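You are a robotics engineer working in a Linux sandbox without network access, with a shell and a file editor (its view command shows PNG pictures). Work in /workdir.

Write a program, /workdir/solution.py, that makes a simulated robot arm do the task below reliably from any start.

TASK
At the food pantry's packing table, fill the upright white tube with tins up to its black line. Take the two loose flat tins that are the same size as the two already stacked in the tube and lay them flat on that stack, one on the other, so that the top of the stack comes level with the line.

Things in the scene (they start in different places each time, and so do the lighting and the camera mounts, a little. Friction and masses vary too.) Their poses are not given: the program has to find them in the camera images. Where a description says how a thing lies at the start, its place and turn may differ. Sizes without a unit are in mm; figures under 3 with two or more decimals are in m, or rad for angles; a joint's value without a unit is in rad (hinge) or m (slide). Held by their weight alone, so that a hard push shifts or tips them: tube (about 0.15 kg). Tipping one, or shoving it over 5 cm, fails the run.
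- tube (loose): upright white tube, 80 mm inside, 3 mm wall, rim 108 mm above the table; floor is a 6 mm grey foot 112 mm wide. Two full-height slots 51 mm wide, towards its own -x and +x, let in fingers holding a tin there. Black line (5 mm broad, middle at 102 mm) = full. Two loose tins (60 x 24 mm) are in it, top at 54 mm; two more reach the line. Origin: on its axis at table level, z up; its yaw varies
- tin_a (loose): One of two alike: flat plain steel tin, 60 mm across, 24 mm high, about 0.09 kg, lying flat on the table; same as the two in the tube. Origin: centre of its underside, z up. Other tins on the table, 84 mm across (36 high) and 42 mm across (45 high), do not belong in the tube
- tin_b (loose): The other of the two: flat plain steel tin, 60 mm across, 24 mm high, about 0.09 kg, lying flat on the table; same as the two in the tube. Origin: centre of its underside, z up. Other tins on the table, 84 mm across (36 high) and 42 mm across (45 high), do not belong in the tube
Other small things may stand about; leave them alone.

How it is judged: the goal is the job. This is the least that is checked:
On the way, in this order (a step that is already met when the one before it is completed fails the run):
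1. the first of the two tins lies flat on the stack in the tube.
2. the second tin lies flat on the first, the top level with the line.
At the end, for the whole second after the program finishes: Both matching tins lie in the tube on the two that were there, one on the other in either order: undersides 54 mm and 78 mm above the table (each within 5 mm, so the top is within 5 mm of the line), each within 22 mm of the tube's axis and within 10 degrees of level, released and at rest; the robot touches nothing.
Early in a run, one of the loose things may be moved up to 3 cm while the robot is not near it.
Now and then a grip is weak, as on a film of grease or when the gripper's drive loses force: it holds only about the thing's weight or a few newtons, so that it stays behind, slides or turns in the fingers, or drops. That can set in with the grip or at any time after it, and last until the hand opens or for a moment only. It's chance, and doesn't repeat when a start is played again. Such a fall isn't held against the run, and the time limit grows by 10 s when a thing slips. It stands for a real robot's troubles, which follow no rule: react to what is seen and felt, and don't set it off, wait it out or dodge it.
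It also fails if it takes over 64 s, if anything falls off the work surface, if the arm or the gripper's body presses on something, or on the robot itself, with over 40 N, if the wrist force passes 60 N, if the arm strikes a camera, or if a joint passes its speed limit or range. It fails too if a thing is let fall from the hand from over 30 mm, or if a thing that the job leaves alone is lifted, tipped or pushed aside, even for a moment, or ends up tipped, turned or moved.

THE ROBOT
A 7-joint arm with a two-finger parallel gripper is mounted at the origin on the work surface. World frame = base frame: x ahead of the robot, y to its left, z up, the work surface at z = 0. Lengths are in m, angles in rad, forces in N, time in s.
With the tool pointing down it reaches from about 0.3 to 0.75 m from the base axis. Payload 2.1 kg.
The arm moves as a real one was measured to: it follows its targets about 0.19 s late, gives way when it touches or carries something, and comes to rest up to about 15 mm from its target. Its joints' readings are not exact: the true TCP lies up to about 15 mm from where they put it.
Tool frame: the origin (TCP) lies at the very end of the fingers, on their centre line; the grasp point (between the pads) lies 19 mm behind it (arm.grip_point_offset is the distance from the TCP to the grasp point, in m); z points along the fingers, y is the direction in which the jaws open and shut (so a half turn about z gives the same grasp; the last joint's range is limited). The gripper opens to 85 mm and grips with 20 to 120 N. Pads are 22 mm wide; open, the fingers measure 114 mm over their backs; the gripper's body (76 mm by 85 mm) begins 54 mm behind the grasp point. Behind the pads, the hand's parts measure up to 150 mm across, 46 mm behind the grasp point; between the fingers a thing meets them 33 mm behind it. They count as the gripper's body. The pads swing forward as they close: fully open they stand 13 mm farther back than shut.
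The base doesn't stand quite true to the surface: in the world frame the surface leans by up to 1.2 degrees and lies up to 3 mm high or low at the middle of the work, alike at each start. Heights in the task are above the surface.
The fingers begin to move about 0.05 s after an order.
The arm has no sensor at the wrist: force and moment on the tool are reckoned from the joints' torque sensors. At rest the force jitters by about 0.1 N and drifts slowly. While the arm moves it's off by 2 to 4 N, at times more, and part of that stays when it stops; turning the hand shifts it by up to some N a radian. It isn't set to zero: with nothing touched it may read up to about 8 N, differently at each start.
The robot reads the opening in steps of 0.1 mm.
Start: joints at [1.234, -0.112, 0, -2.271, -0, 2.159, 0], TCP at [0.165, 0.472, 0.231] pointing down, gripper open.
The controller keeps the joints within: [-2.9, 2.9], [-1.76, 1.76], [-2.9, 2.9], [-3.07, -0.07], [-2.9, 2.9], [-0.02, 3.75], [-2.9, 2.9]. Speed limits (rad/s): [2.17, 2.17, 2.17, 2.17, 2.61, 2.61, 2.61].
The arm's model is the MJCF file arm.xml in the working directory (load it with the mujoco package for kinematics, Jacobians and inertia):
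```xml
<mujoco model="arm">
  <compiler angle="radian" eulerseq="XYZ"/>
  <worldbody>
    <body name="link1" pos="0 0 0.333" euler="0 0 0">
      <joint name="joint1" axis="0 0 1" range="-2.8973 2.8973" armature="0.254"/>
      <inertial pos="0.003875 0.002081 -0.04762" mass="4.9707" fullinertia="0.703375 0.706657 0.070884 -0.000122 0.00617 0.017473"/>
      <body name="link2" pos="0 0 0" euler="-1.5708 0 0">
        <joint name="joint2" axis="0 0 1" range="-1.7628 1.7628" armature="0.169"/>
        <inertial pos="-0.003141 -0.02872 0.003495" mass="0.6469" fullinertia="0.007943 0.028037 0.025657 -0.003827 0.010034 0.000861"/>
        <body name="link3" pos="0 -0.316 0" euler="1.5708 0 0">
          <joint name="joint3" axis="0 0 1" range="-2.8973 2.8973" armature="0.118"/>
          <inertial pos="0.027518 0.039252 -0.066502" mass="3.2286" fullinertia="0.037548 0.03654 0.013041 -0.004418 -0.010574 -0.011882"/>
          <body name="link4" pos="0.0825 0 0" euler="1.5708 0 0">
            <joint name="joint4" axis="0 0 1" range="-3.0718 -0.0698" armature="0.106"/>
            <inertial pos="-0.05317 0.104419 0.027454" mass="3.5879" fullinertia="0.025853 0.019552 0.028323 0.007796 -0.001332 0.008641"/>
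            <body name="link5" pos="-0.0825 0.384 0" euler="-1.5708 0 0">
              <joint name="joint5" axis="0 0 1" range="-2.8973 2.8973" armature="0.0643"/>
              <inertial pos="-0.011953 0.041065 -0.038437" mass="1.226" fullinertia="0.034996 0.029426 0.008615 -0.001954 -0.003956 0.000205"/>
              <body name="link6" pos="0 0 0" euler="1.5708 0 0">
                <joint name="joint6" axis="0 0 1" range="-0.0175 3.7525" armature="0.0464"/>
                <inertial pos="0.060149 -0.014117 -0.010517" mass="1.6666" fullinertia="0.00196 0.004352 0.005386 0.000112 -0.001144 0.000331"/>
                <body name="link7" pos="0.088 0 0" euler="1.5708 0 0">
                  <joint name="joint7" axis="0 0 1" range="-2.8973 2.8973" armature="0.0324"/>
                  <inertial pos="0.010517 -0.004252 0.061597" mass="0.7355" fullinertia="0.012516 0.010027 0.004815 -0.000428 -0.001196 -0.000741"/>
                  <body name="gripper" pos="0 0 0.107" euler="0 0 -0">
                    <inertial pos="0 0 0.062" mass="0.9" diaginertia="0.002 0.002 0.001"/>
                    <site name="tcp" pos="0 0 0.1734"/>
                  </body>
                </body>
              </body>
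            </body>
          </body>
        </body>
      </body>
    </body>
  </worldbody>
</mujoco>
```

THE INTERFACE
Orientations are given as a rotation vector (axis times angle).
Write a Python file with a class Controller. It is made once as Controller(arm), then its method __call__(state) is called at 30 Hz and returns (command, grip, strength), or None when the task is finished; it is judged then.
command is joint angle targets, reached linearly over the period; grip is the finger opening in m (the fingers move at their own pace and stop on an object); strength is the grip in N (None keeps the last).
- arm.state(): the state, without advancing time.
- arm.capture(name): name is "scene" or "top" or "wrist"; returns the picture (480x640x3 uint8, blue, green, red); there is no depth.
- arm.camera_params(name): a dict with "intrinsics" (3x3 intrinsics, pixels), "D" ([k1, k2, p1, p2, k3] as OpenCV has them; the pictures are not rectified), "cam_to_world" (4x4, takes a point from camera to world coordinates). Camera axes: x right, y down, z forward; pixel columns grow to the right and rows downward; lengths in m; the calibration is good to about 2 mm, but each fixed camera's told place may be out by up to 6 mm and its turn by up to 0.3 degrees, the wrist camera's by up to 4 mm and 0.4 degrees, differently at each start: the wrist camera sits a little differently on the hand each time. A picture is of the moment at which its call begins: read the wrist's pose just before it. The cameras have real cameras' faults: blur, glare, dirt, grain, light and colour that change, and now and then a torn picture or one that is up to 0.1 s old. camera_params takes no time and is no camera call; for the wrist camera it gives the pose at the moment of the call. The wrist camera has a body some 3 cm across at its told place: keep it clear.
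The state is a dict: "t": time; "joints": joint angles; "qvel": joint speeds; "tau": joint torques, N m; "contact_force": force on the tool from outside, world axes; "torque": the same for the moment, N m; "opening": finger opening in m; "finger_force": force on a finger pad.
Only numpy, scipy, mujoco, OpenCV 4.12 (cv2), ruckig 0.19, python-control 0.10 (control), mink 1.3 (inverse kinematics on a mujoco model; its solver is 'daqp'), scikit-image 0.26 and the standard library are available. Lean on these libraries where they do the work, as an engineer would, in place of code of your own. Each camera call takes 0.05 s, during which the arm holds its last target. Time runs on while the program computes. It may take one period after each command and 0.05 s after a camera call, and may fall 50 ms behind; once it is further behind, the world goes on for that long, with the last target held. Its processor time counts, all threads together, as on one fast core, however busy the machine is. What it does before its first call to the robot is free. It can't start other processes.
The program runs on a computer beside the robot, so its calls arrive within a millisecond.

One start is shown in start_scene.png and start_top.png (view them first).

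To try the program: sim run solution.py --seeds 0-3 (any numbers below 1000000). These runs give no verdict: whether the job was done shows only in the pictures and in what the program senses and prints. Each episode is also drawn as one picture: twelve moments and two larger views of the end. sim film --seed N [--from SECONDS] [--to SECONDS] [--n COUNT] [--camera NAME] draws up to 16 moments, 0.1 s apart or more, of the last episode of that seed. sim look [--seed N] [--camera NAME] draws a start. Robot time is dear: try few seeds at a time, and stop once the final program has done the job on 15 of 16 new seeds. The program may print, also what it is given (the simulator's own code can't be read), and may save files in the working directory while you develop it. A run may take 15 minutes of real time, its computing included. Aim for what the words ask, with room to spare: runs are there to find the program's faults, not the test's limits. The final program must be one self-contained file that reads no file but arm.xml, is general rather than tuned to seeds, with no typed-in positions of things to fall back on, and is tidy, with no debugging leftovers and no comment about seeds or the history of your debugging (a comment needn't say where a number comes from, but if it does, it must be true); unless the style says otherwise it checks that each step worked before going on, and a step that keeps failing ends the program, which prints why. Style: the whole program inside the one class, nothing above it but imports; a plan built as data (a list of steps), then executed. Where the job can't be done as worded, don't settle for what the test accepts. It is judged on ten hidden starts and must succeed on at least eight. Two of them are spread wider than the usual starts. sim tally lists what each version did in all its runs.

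View /workdir/start_scene.png

View /workdir/start_top.png

```bash
cd /workdir; ls -la; sim --help; cat arm.xml | head -5; nproc; python -V
```

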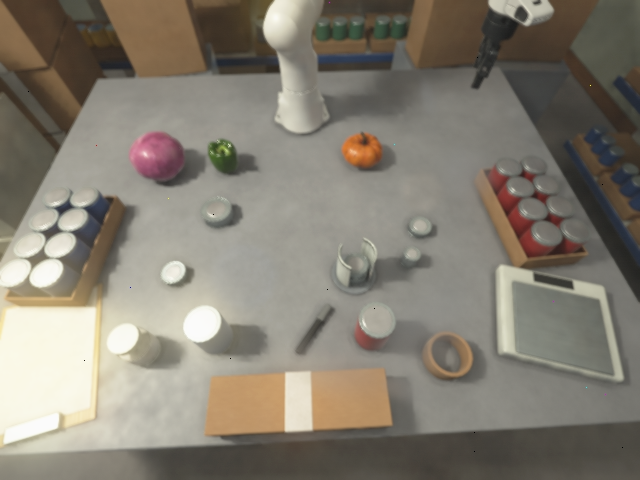

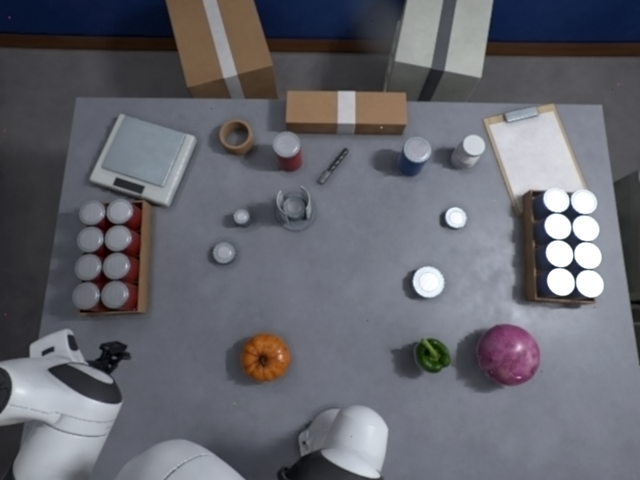

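```text
total 640
drwxr-xr-x  3 agent agent   4096 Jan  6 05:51 .
drwxr-xr-x 23 root  root    4096 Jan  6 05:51 ..
-rw-r--r--  1 agent agent   2533 Jan  1  1970 arm.xml
drwxr-xr-x  2 agent agent   4096 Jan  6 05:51 pics
-rw-r--r--  1 agent agent 308831 Jan  1  1970 start_scene.png
-rw-r--r--  1 agent agent 325984 Jan  1  1970 start_top.png
usage: sim [-h] {run,look,film,tally} ...

positional arguments:
  {run,look,film,tally}

options:
  -h, --help            show this help message and exit
<mujoco model="arm">
  <compiler angle="radian" eulerseq="XYZ"/>
  <worldbody>
    <body name="link1" pos="0 0 0.333" euler="0 0 0">
      <joint name="joint1" axis="0 0 1" range="-2.8973 2.8973" armature="0.254"/>
4
Python 3.13.15
```

```bash
cd /workdir; for c in run look film tally; do sim $c --help; done; ls pics; sim look --seed 1; sim look --seed 2 --camera wrist; ls pics
```

```text
usage: sim run [-h] [--seeds SEEDS] [--film] program

positional arguments:
  program

options:
  -h, --help     show this help message and exit
  --seeds SEEDS
  --film
usage: sim look [-h] [--seed SEED] [--camera CAMERA]

options:
  -h, --help       show this help message and exit
  --seed SEED
  --camera CAMERA
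usage: sim film [-h] [--seed SEED] [--from START] [--to STOP] [--n N]
                [--camera CAMERA]

options:
  -h, --help       show this help message and exit
  --seed SEED
  --from START
  --to STOP
  --n N
  --camera CAMERA
usage: sim tally [-h] [program]

positional arguments:
  program

options:
  -h, --help  show this help message and exit
picture: /workdir/pics/look_1.png
picture: /workdir/pics/look_2.png
look_1.png
look_2.png
```

View /workdir/pics/look_1.png

View /workdir/pics/look_2.png

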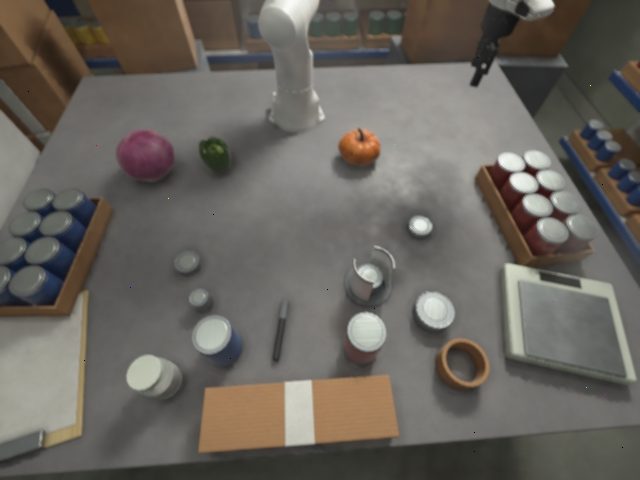

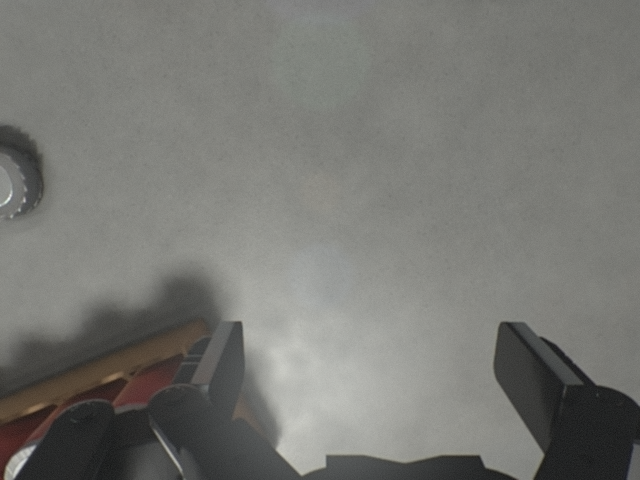

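```bash
cd /workdir; mkdir -p dev; cat > dev/probe0.py <<'E'
import numpy as np, cv2, mujoco, pickle
class Controller:
    def __init__(s, arm):
        s.arm=arm
        print([a for a in dir(arm) if not a.startswith('_')], arm.grip_point_offset)
    def __call__(s, st):
        np.set_printoptions(precision=4,suppress=True)
        print(st)
        m=mujoco.MjModel.from_xml_path('arm.xml'); d=mujoco.MjData(m); d.qpos[:]=st['joints']; mujoco.mj_forward(m,d)
        T=np.eye(4); T[:3,:3]=d.site_xmat[0].reshape(3,3); T[:3,3]=d.site_xpos[0]; print(T)
        for n in ['scene','top','wrist']:
            p=s.arm.camera_params(n); print(n,p)
        print(np.linalg.inv(T)@np.array(p['cam_to_world']))
        return None
E
sim run dev/probe0.py --seeds 1-2
```

```bash
cd /workdir; for s in 3 4 5 6 7 8 9 10 11 12 13 14; do sim look --seed $s --camera top >/dev/null; cp pics/look_$s.png dev/top_$s.png; done; python -c "
import cv2,numpy as np
im=[cv2.imread(f'dev/top_{s}.png')[90:400,120:560] for s in range(3,15)]
cv2.imwrite('dev/m.png',np.vstack([np.hstack(im[i:i+4]) for i in (0,4,8)]))"
```

View /workdir/dev/m.png

```text
seed 1: ran (1.3 s)
  peaks (forces smoothed over 0.04 s; joint_speed as a share of its limit): {'wrist_N': 0.05, 'joint_speed': 0.0}
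  printed:
    ['IKError', 'camera_params', 'capture', 'grip_point_offset', 'state'] 0.0187
    {'t': 0.0, 'joints': array([ 1.234 , -0.1124,  0.    , -2.2735,  0.    ,  2.1594, -0.    ]), 'qvel': array([-0.0006,  0.0004,  0.0009,  0.0006,  0.0004,  0.0016,  0.0003]), 'tau': array([  0.6872, -27.0725,   0.6012,  24.6066,   0.5384,   3.3059,
            -0.1108]), 'contact_force': array([ 0.0056, -4.5468, -1.4779]), 'torque': array([-0.2222,  0.0589, -0.2192]), 'finger_force': 0.0, 'opening': 0.085442}
    [[ 0.3305  0.9438 -0.0006  0.1649]
     [ 0.9438 -0.3305 -0.0016  0.471 ]
     [-0.0017 -0.     -1.      0.2305]
     [ 0.      0.      0.      1.    ]]
    scene {'intrinsics': array([[327.9556,   0.    , 319.5   ],
           [  0.    , 327.9556, 239.5   ],
           [  0.    ,   0.    ,   1.    ]]), 'D': array([-0.0058,  0.0002,  0.    ,  0.    ,  0.    ]), 'cam_to_world': array([[ 0.0677,  0.8411, -0.5367,  0.944 ],
           [ 0.9976, -0.0492,  0.0487,  0.0002],
           [ 0.0145, -0.5387, -0.8424,  0.7156],
           [ 0.    ,  0.    ,  0.    ,  1.    ]])}
    top {'intrinsics': array([[427.7067,   0.    , 319.5   ],
           [  0.    , 427.7067, 239.5   ],
           [  0.    ,   0.    ,   1.    ]]), 'D': array([-0.05,  0.06,  0.  ,  0.  ,  0.  ]), 'cam_to_world': array([[-0.0391, -0.9739,  0.2234,  0.2519],
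           [-0.9991,  0.0423,  0.0095,  0.0206],
           [-0.0187, -0.2228, -0.9747,  1.1748],
           [ 0.    ,  0.    ,  0.    ,  1.    ]])}
    wrist {'intrinsics': array([[432.4,   0. , 320.5],
           [  0. , 432.2, 239.9],
           [  0. ,   0. ,   1. ]]), 'D': array([-0.028 ,  0.0185,  0.    ,  0.    ,  0.    ]), 'cam_to_world': array([[-0.944 ,  0.3164,  0.0938,  0.1565],
           [ 0.33  ,  0.9048,  0.269 ,  0.3967],
           [ 0.0002,  0.2849, -0.9586,  0.3724],
           [ 0.    ,  0.    ,  0.    ,  1.    ]])}
    [[-0.0005  0.9581  0.2866 -0.0731]
     [-1.     -0.0004 -0.0004  0.0166]
     [-0.0002 -0.2866  0.9581 -0.1417]
     [ 0.      0.      0.      1.    ]]
seed 2: ran (1.3 s)
  peaks (forces smoothed over 0.04 s; joint_speed as a share of its limit): {'wrist_N': 0.05, 'joint_speed': 0.0}
  printed:
    ['IKError', 'camera_params', 'capture', 'grip_point_offset', 'state'] 0.0187
    {'t': 0.0, 'joints': array([ 1.234 , -0.1124,  0.    , -2.2735, -0.    ,  2.1594,  0.    ]), 'qvel': array([ 0.0005,  0.0007,  0.0005, -0.0006,  0.0003,  0.0012,  0.    ]), 'tau': array([ -0.233 , -28.8831,  -0.3202,  25.0236,   0.2202,   2.9312,
             0.0275]), 'contact_force': array([-0.2196, -0.6671, -5.147 ]), 'torque': array([ 0.1924,  0.3593, -0.0579]), 'finger_force': 0.0, 'opening': 0.085442}
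    [[ 0.3305  0.9438 -0.0006  0.1649]
     [ 0.9438 -0.3305 -0.0016  0.471 ]
     [-0.0017 -0.     -1.      0.2305]
     [ 0.      0.      0.      1.    ]]
    scene {'intrinsics': array([[327.9556,   0.    , 319.5   ],
           [  0.    , 327.9556, 239.5   ],
           [  0.    ,   0.    ,   1.    ]]), 'D': array([-0.0058,  0.0002,  0.    ,  0.    ,  0.    ]), 'cam_to_world': array([[-0.0228,  0.8494, -0.5272,  0.9596],
           [ 0.9997,  0.019 , -0.0127,  0.0312],
           [-0.0008, -0.5274, -0.8496,  0.7374],
           [ 0.    ,  0.    ,  0.    ,  1.    ]])}
    top {'intrinsics': array([[427.7067,   0.    , 319.5   ],
           [  0.    , 427.7067, 239.5   ],
           [  0.    ,   0.    ,   1.    ]]), 'D': array([-0.05,  0.06,  0.  ,  0.  ,  0.  ]), 'cam_to_world': array([[-0.099 , -0.9707,  0.2191,  0.2633],
           [-0.9951,  0.0981, -0.0153,  0.037 ],
           [-0.0066, -0.2195, -0.9756,  1.1817],
           [ 0.    ,  0.    ,  0.    ,  1.    ]])}
    wrist {'intrinsics': array([[432.4,   0. , 320.5],
           [  0. , 432.2, 239.9],
           [  0. ,   0. ,   1. ]]), 'D': array([-0.028 ,  0.0185,  0.    ,  0.    ,  0.    ]), 'cam_to_world': array([[-0.944 ,  0.3164,  0.0938,  0.1565],
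           [ 0.33  ,  0.9048,  0.269 ,  0.3967],
           [ 0.0002,  0.2849, -0.9586,  0.3724],
           [ 0.    ,  0.    ,  0.    ,  1.    ]])}
    [[-0.0005  0.9581  0.2866 -0.0731]
     [-1.     -0.0004 -0.0004  0.0166]
     [-0.0002 -0.2866  0.9581 -0.1417]
     [ 0.      0.      0.      1.    ]]
2 run
```

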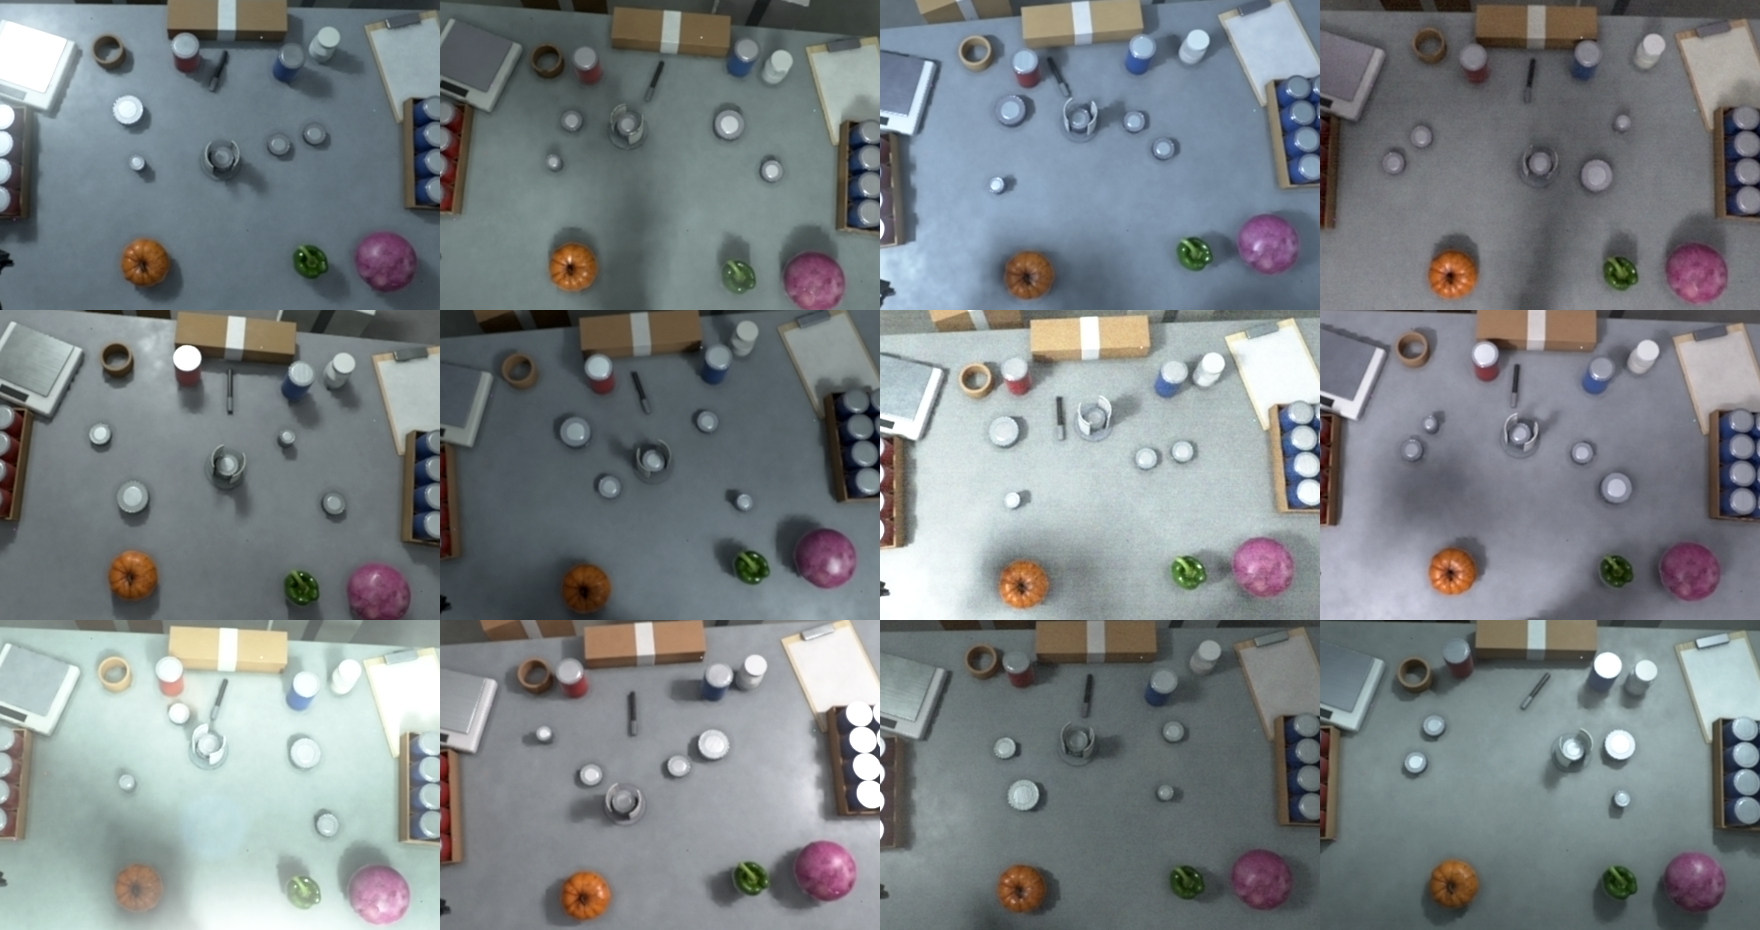

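```bash
cd /workdir; mkdir -p data; cat > dev/probe1.py <<'E'
import numpy as np, cv2, mujoco, pickle, mink, time, os
from ruckig import Ruckig, InputParameter, Trajectory
class Controller:
    def __init__(s, arm):
        s.arm=arm
        s.m=mujoco.MjModel.from_xml_path('arm.xml'); s.d=mujoco.MjData(s.m)
        s.cfg=mink.Configuration(s.m)
        s.task=mink.FrameTask('tcp','site',1.0,0.5,lm_damping=1e-3)
        s.post=mink.PostureTask(s.m,cost=[0,0,0.02,0,0,0,0]); s.post.set_target(np.zeros(7))
        s.log=[]; s.pics=[]; s.g=s.run(); s.grip=0.085
    def fk(s,q):
        s.d.qpos[:]=q; mujoco.mj_kinematics(s.m,s.d)
        T=np.eye(4); T[:3,:3]=s.d.site_xmat[0].reshape(3,3); T[:3,3]=s.d.site_xpos[0]; return T
    def ik(s,p):
        c,n=np.cos(p[3]),np.sin(p[3]); T=np.eye(4); T[:3,:3]=[[c,n,0],[n,-c,0],[0,0,-1]]; T[:3,3]=p[:3]
        s.task.set_target(mink.SE3.from_matrix(T))
        for i in range(3): s.cfg.integrate_inplace(mink.solve_ik(s.cfg,[s.task,s.post],1.0,'daqp',1e-6),1.0)
        return s.cfg.q.copy()
    def move(s,p,v=0.4):
        i=InputParameter(4); i.current_position=list(s.p); i.target_position=list(p)
        i.max_velocity=[v,v,v,1.5]; i.max_acceleration=[1.2,1.2,1.2,4]; i.max_jerk=[8,8,8,30]
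        tr=Trajectory(4); Ruckig(4).calculate(i,tr)
        for t in np.arange(1/30,tr.duration+1/30,1/30):
            s.p=np.array(tr.at_time(min(t,tr.duration))[0]); s.q=s.ik(s.p); yield
    def wait(s,t):
        for i in range(int(t*30)): yield
    def snap(s,n):
        st=s.arm.state(); p=s.arm.camera_params(n); im=s.arm.capture(n)
        s.pics.append(dict(name=n,st=st,par=p,im=im,T=s.fk(st['joints'])))
    def run(s):
        s.q=s.st['joints'].copy(); s.cfg.update(s.q); T=s.fk(s.q); s.p=np.r_[T[:3,3],np.arctan2(T[1,0],T[0,0])]
        for n in ['top','scene','wrist','top','scene']: s.snap(n); yield
        for p in [(0.42,0.18,0.3,0),(0.42,-0.18,0.3,0),(0.52,-0.15,0.16,-1.57),(0.52,0.0,0.16,-1.57),(0.52,0.18,0.16,-1.57)]:
            yield from s.move(p); yield from s.wait(0.8); s.snap('wrist')
            print(p,np.round((s.fk(s.st['joints'])[:3,3]-p[:3])*1000,1),np.round(s.st['joints']-s.q,4),s.st['contact_force'].round(1))
        s.grip=0.06; yield from s.wait(0.6); s.snap('wrist')
        pickle.dump((s.log,s.pics),open('data/p1_%d.pkl'%len(os.listdir('data')),'wb'))
    def __call__(s, st):
        s.st=st
        try: next(s.g)
        except StopIteration: return None
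        s.log.append((st,s.q,s.p))
        return s.q,s.grip,40
E
time sim run dev/probe1.py --seeds 4-7; ls data
```

```text
seed 4: ran (12.78 s)
  peaks (forces smoothed over 0.04 s; joint_speed as a share of its limit): {'wrist_N': 2.68, 'joint_speed': 0.61}
  printed:
    (0.42, 0.18, 0.3, 0) [-0.5 -1.8 -5. ] [ 0.0044 -0.0128 -0.0082 -0.0289  0.      0.0317 -0.0113] [-5.5  2.6 -1.1]
    (0.42, -0.18, 0.3, 0) [-4.   2.3 -4.5] [ 0.0087 -0.0096 -0.0082 -0.0203  0.      0.0086  0.014 ] [-5.2  1.6 -1. ]
    (0.52, -0.15, 0.16, -1.57) [-7.8  0.3 -2.9] [-0.0029 -0.0064 -0.0005 -0.0133  0.     -0.0082 -0.011 ] [ 0.1  2.8 -0.7]
    (0.52, 0.0, 0.16, -1.57) [-0.8  2.2 -5. ] [ 0.0027  0.0218  0.0015  0.0195  0.     -0.0229 -0.0026] [ 1.2  5.6 -2.1]
    (0.52, 0.18, 0.16, -1.57) [-7.  -0.8 -2.6] [ 0.0006 -0.0115  0.0023 -0.0219  0.      0.0055 -0.0038] [-2.4  4.7 -0.9]
seed 5: ran (12.78 s)
  peaks (forces smoothed over 0.04 s; joint_speed as a share of its limit): {'wrist_N': 2.68, 'joint_speed': 0.61}
  printed:
    (0.42, 0.18, 0.3, 0) [-0.5 -1.8 -5. ] [ 0.0044 -0.0128 -0.0082 -0.0289  0.      0.0317 -0.0113] [ 2.9 -5.8 -1.8]
    (0.42, -0.18, 0.3, 0) [-4.   2.3 -4.5] [ 0.0087 -0.0096 -0.0082 -0.0203  0.      0.0086  0.014 ] [ 2.8 -6.4  0. ]
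    (0.52, -0.15, 0.16, -1.57) [-7.8  0.3 -2.9] [-0.0029 -0.0064 -0.0005 -0.0133  0.     -0.0082 -0.011 ] [ 3.1 -9.4 -1.5]
    (0.52, 0.0, 0.16, -1.57) [-0.8  2.2 -5. ] [ 0.0027  0.0218  0.0015  0.0195  0.     -0.0229 -0.0026] [ 4.5 -7.3 -0.8]
    (0.52, 0.18, 0.16, -1.57) [-7.  -0.8 -2.6] [ 0.0006 -0.0115  0.0023 -0.0219  0.      0.0055 -0.0038] [ 4.1 -8.  -1.7]
seed 6: ran (12.78 s)
  peaks (forces smoothed over 0.04 s; joint_speed as a share of its limit): {'wrist_N': 2.68, 'joint_speed': 0.61}
  printed:
    (0.42, 0.18, 0.3, 0) [-0.5 -1.8 -5. ] [ 0.0044 -0.0128 -0.0082 -0.0289  0.      0.0317 -0.0113] [-0.6  1.5 -0.2]
    (0.42, -0.18, 0.3, 0) [-4.   2.3 -4.5] [ 0.0087 -0.0096 -0.0082 -0.0203  0.      0.0086  0.014 ] [-0.1  0.4  0.3]
    (0.52, -0.15, 0.16, -1.57) [-7.8  0.3 -2.9] [-0.0029 -0.0064 -0.0005 -0.0133  0.     -0.0082 -0.011 ] [-4.7 -1.1 -0.5]
    (0.52, 0.0, 0.16, -1.57) [-0.8  2.2 -5. ] [ 0.0027  0.0218  0.0015  0.0195  0.     -0.0229 -0.0026] [-3.5 -0.2  0.8]
    (0.52, 0.18, 0.16, -1.57) [-7.  -0.8 -2.6] [ 0.0006 -0.0115  0.0023 -0.0219  0.      0.0055 -0.0038] [-5.1 -0.2  1.8]
seed 7: ran (12.78 s)
  peaks (forces smoothed over 0.04 s; joint_speed as a share of its limit): {'wrist_N': 2.68, 'joint_speed': 0.61}
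  printed:
    (0.42, 0.18, 0.3, 0) [-0.5 -1.8 -5. ] [ 0.0044 -0.0128 -0.0082 -0.0289  0.      0.0317 -0.0113] [ 0.4 -5.1 -0.7]
    (0.42, -0.18, 0.3, 0) [-4.   2.3 -4.5] [ 0.0087 -0.0096 -0.0082 -0.0203  0.      0.0086  0.014 ] [-0.3 -6.4  0.4]
    (0.52, -0.15, 0.16, -1.57) [-7.8  0.3 -2.9] [-0.0029 -0.0064 -0.0005 -0.0133  0.     -0.0082 -0.011 ] [-1.8 -6.   1.8]
    (0.52, 0.0, 0.16, -1.57) [-0.8  2.2 -5. ] [ 0.0027  0.0218  0.0015  0.0195  0.     -0.0229 -0.0026] [-1.6 -7.3  0. ]
    (0.52, 0.18, 0.16, -1.57) [-7.  -0.8 -2.6] [ 0.0006 -0.0115  0.0023 -0.0219  0.      0.0055 -0.0038] [-3.  -4.7 -0.2]
seed 4 drawn, picture: /workdir/pics/film_6_4.png
seed 5 drawn, picture: /workdir/pics/film_6_5.png
seed 6 drawn, picture: /workdir/pics/film_6_6.png
seed 7 drawn, picture: /workdir/pics/film_6_7.png
4 run
p1_0.pkl
p1_1.pkl
p1_2.pkl
p1_3.pkl

real	0m34.280s
user	0m0.042s
sys	0m0.025s
```

```bash
cd /workdir; python -c "
import cv2,numpy as np,pickle
for k in range(4):
  log,p=pickle.load(open(f'data/p1_{k}.pkl','rb'))
  im=[p[i]['im'] for i in (0,5,6,7,8,10)]
  cv2.imwrite(f'dev/m{k}.png',np.vstack([np.hstack(im[i:i+3]) for i in (0,3)]))
  for i in (2,5,7): print((np.linalg.inv(p[i]['T'])@p[i]['par']['cam_to_world'])[:3].round(4).ravel())
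"; python -c "import matplotlib; print(matplotlib.__version__)"
```

View /workdir/dev/m0.png

View /workdir/dev/m2.png

```text
[-5.000e-04  9.581e-01  2.866e-01 -7.310e-02 -1.000e+00 -4.000e-04
 -4.000e-04  1.660e-02 -2.000e-04 -2.866e-01  9.581e-01 -1.417e-01]
[-5.000e-04  9.581e-01  2.866e-01 -7.310e-02 -1.000e+00 -4.000e-04
 -4.000e-04  1.660e-02 -2.000e-04 -2.866e-01  9.581e-01 -1.417e-01]
[-5.000e-04  9.581e-01  2.866e-01 -7.310e-02 -1.000e+00 -4.000e-04
 -4.000e-04  1.660e-02 -2.000e-04 -2.866e-01  9.581e-01 -1.417e-01]
[-5.000e-04  9.581e-01  2.866e-01 -7.310e-02 -1.000e+00 -4.000e-04
 -4.000e-04  1.660e-02 -2.000e-04 -2.866e-01  9.581e-01 -1.417e-01]
[-5.000e-04  9.581e-01  2.866e-01 -7.310e-02 -1.000e+00 -4.000e-04
 -4.000e-04  1.660e-02 -2.000e-04 -2.866e-01  9.581e-01 -1.417e-01]
[-5.000e-04  9.581e-01  2.866e-01 -7.310e-02 -1.000e+00 -4.000e-04
 -4.000e-04  1.660e-02 -2.000e-04 -2.866e-01  9.581e-01 -1.417e-01]
[-5.000e-04  9.581e-01  2.866e-01 -7.310e-02 -1.000e+00 -4.000e-04
 -4.000e-04  1.660e-02 -2.000e-04 -2.866e-01  9.581e-01 -1.417e-01]
[-5.000e-04  9.581e-01  2.866e-01 -7.310e-02 -1.000e+00 -4.000e-04
 -4.000e-04  1.660e-02 -2.000e-04 -2.866e-01  9.581e-01 -1.417e-01]
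[-5.000e-04  9.581e-01  2.866e-01 -7.310e-02 -1.000e+00 -4.000e-04
 -4.000e-04  1.660e-02 -2.000e-04 -2.866e-01  9.581e-01 -1.417e-01]
[-5.000e-04  9.581e-01  2.866e-01 -7.310e-02 -1.000e+00 -4.000e-04
 -4.000e-04  1.660e-02 -2.000e-04 -2.866e-01  9.581e-01 -1.417e-01]
[-5.000e-04  9.581e-01  2.866e-01 -7.310e-02 -1.000e+00 -4.000e-04
 -4.000e-04  1.660e-02 -2.000e-04 -2.866e-01  9.581e-01 -1.417e-01]
[-5.000e-04  9.581e-01  2.866e-01 -7.310e-02 -1.000e+00 -4.000e-04
 -4.000e-04  1.660e-02 -2.000e-04 -2.866e-01  9.581e-01 -1.417e-01]
3.11.2
```

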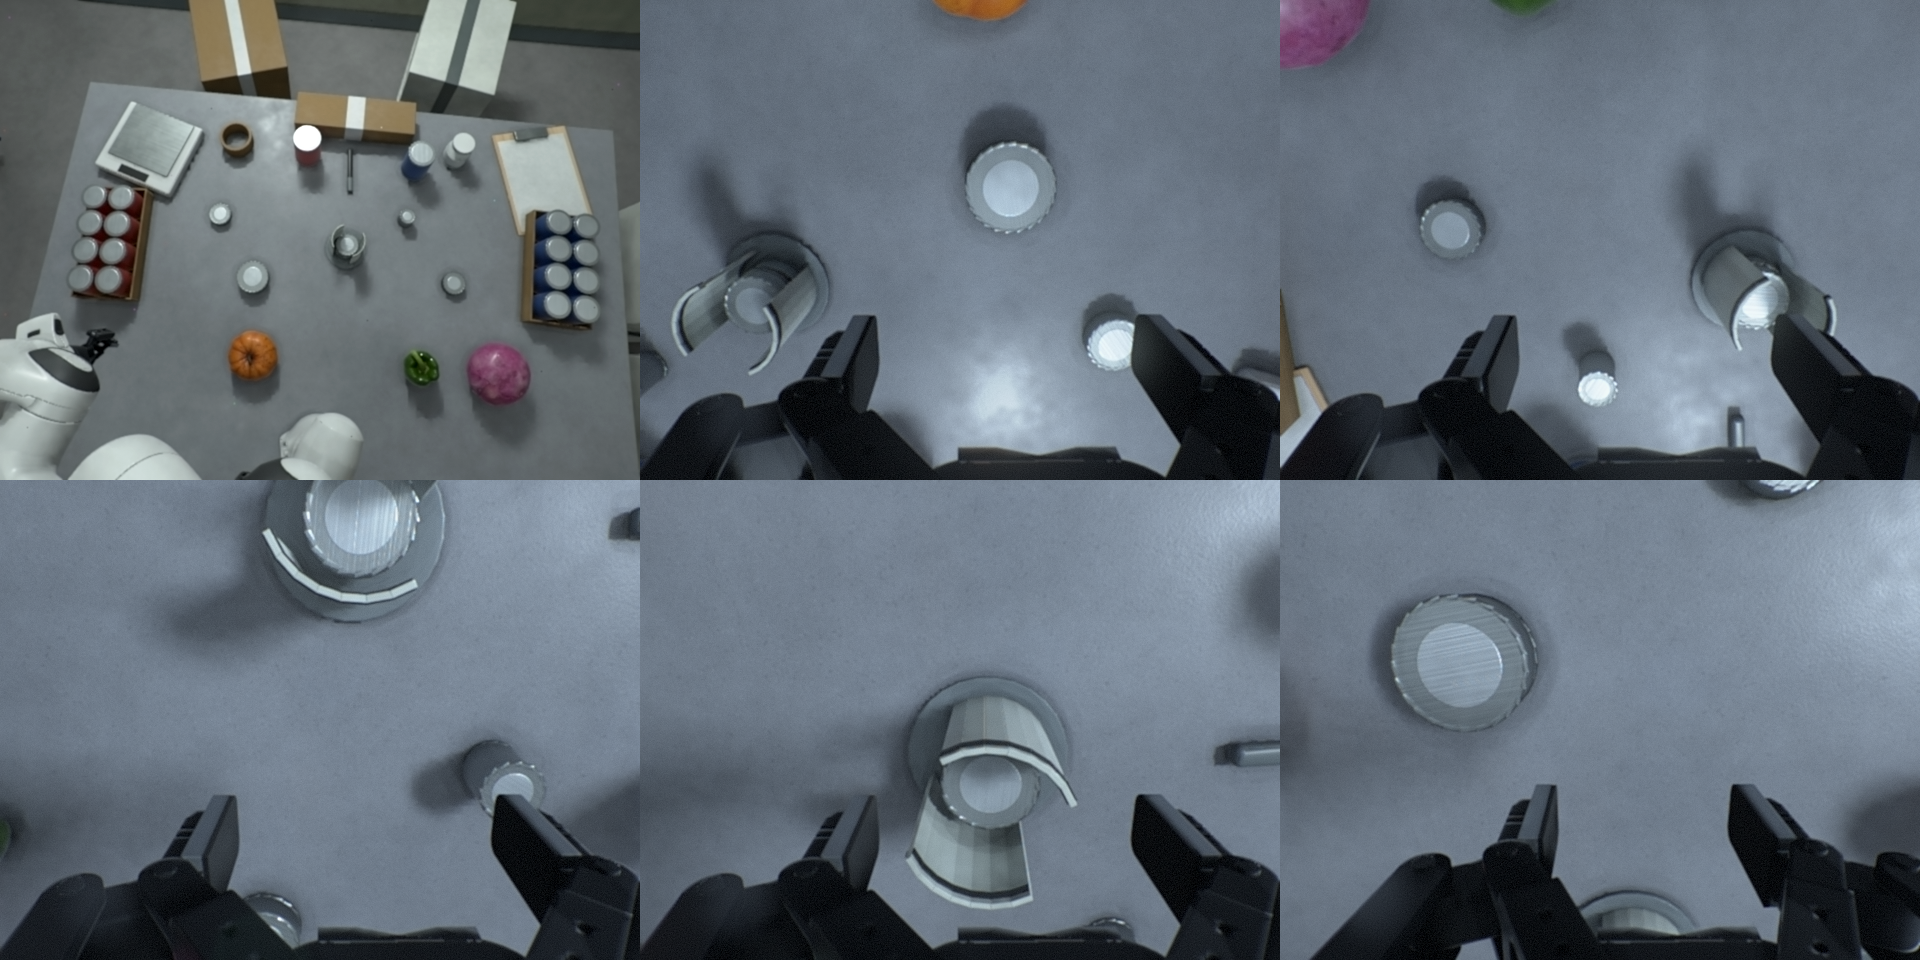

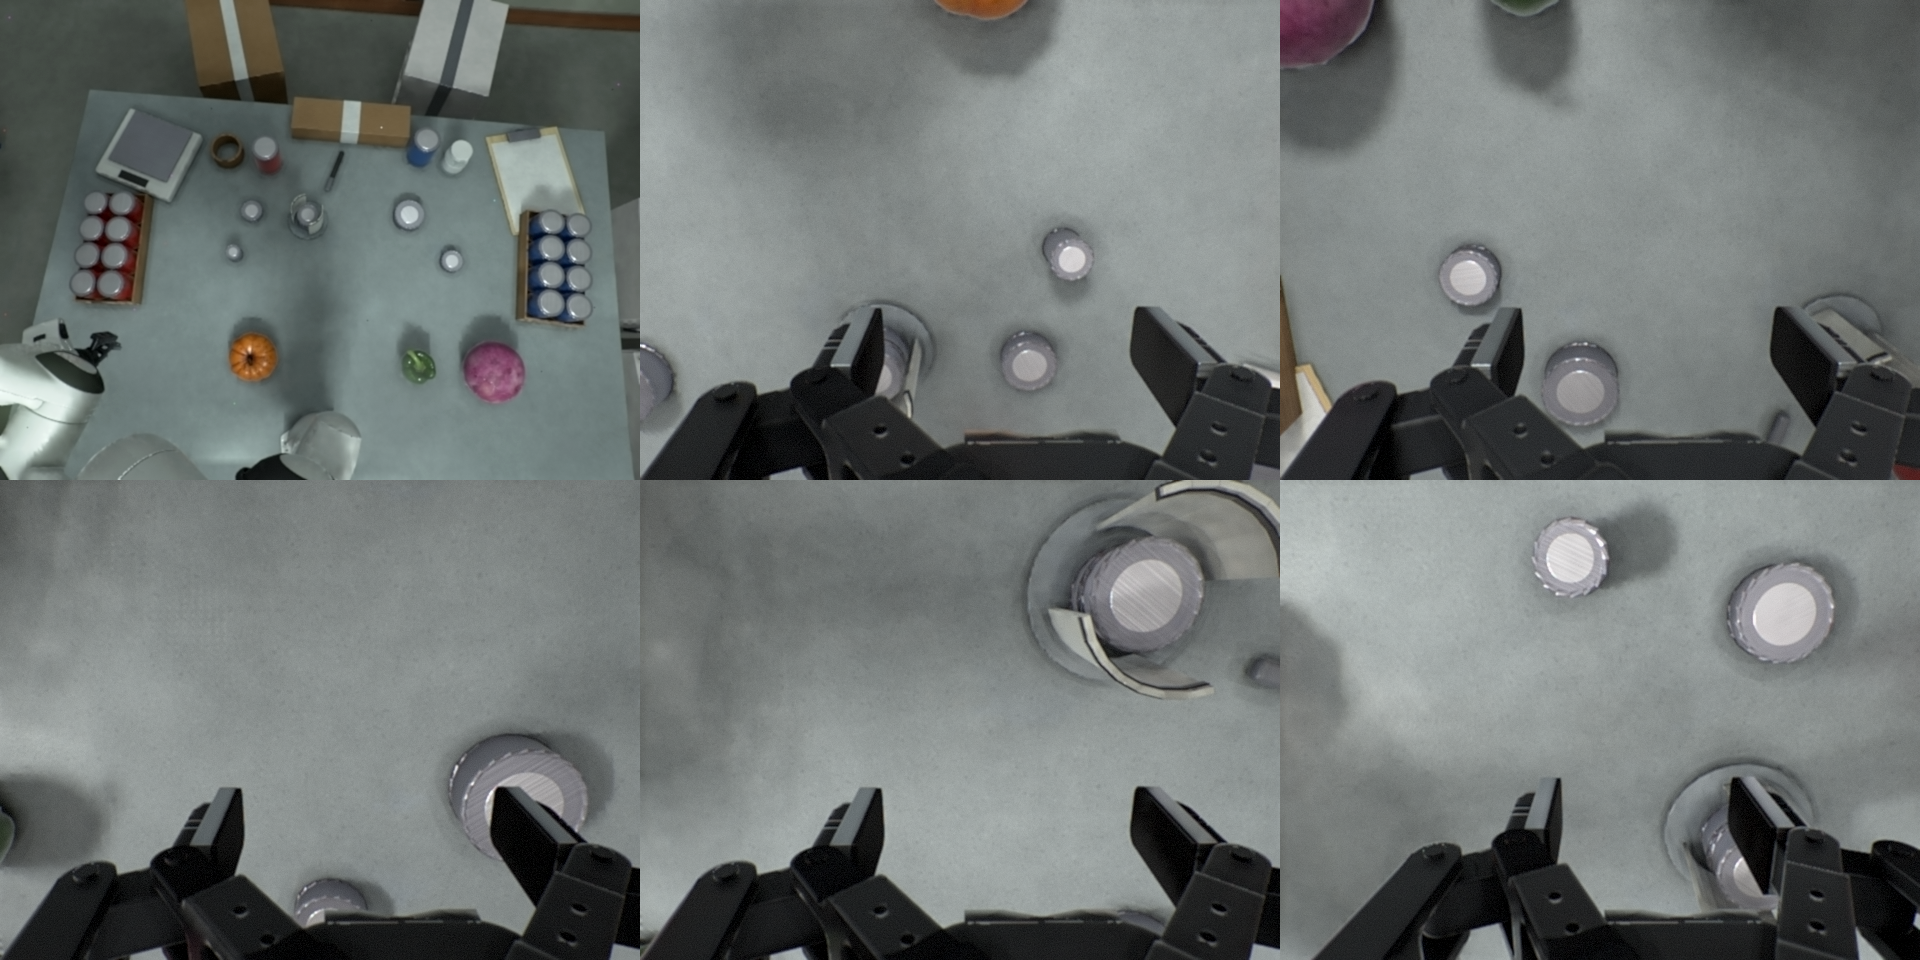

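```bash
cd /workdir; cat > dev/plot.py <<'E'
import pickle,numpy as np,matplotlib; matplotlib.use('Agg'); import matplotlib.pyplot as plt,cv2
log,p=pickle.load(open('data/p1_0.pkl','rb'))
t=np.array([l[0]['t'] for l in log]); q=np.array([l[0]['joints'] for l in log]); c=np.array([l[1] for l in log]); F=np.array([l[0]['contact_force'] for l in log])
f,a=plt.subplots(8,2,figsize=(18,14))
for j in range(7):
    a[j,0].plot(t,c[:,j],t,q[:,j]); a[j,1].plot(t,np.interp(t-0.19,t+1/30,c[:,j])-q[:,j]); a[j,1].grid()
a[7,0].plot(t,F); a[7,1].plot(t,[l[0]['opening'] for l in log])
plt.tight_layout(); plt.savefig('dev/p.png')
z=lambda k,i,x,y:cv2.resize(pickle.load(open(f'data/p1_{k}.pkl','rb'))[1][i]['im'][y:y+200,x:x+200],None,fx=3,fy=3,interpolation=cv2.INTER_CUBIC)
cv2.imwrite('dev/z.png',np.vstack([np.hstack([z(0,10,80,80),z(2,10,400,40),z(0,7,250,0)]),np.hstack([z(0,8,100,280),z(2,8,100,280),z(2,8,440,280)])]))
E
python dev/plot.py
```

View /workdir/dev/p.png

View /workdir/dev/z.png

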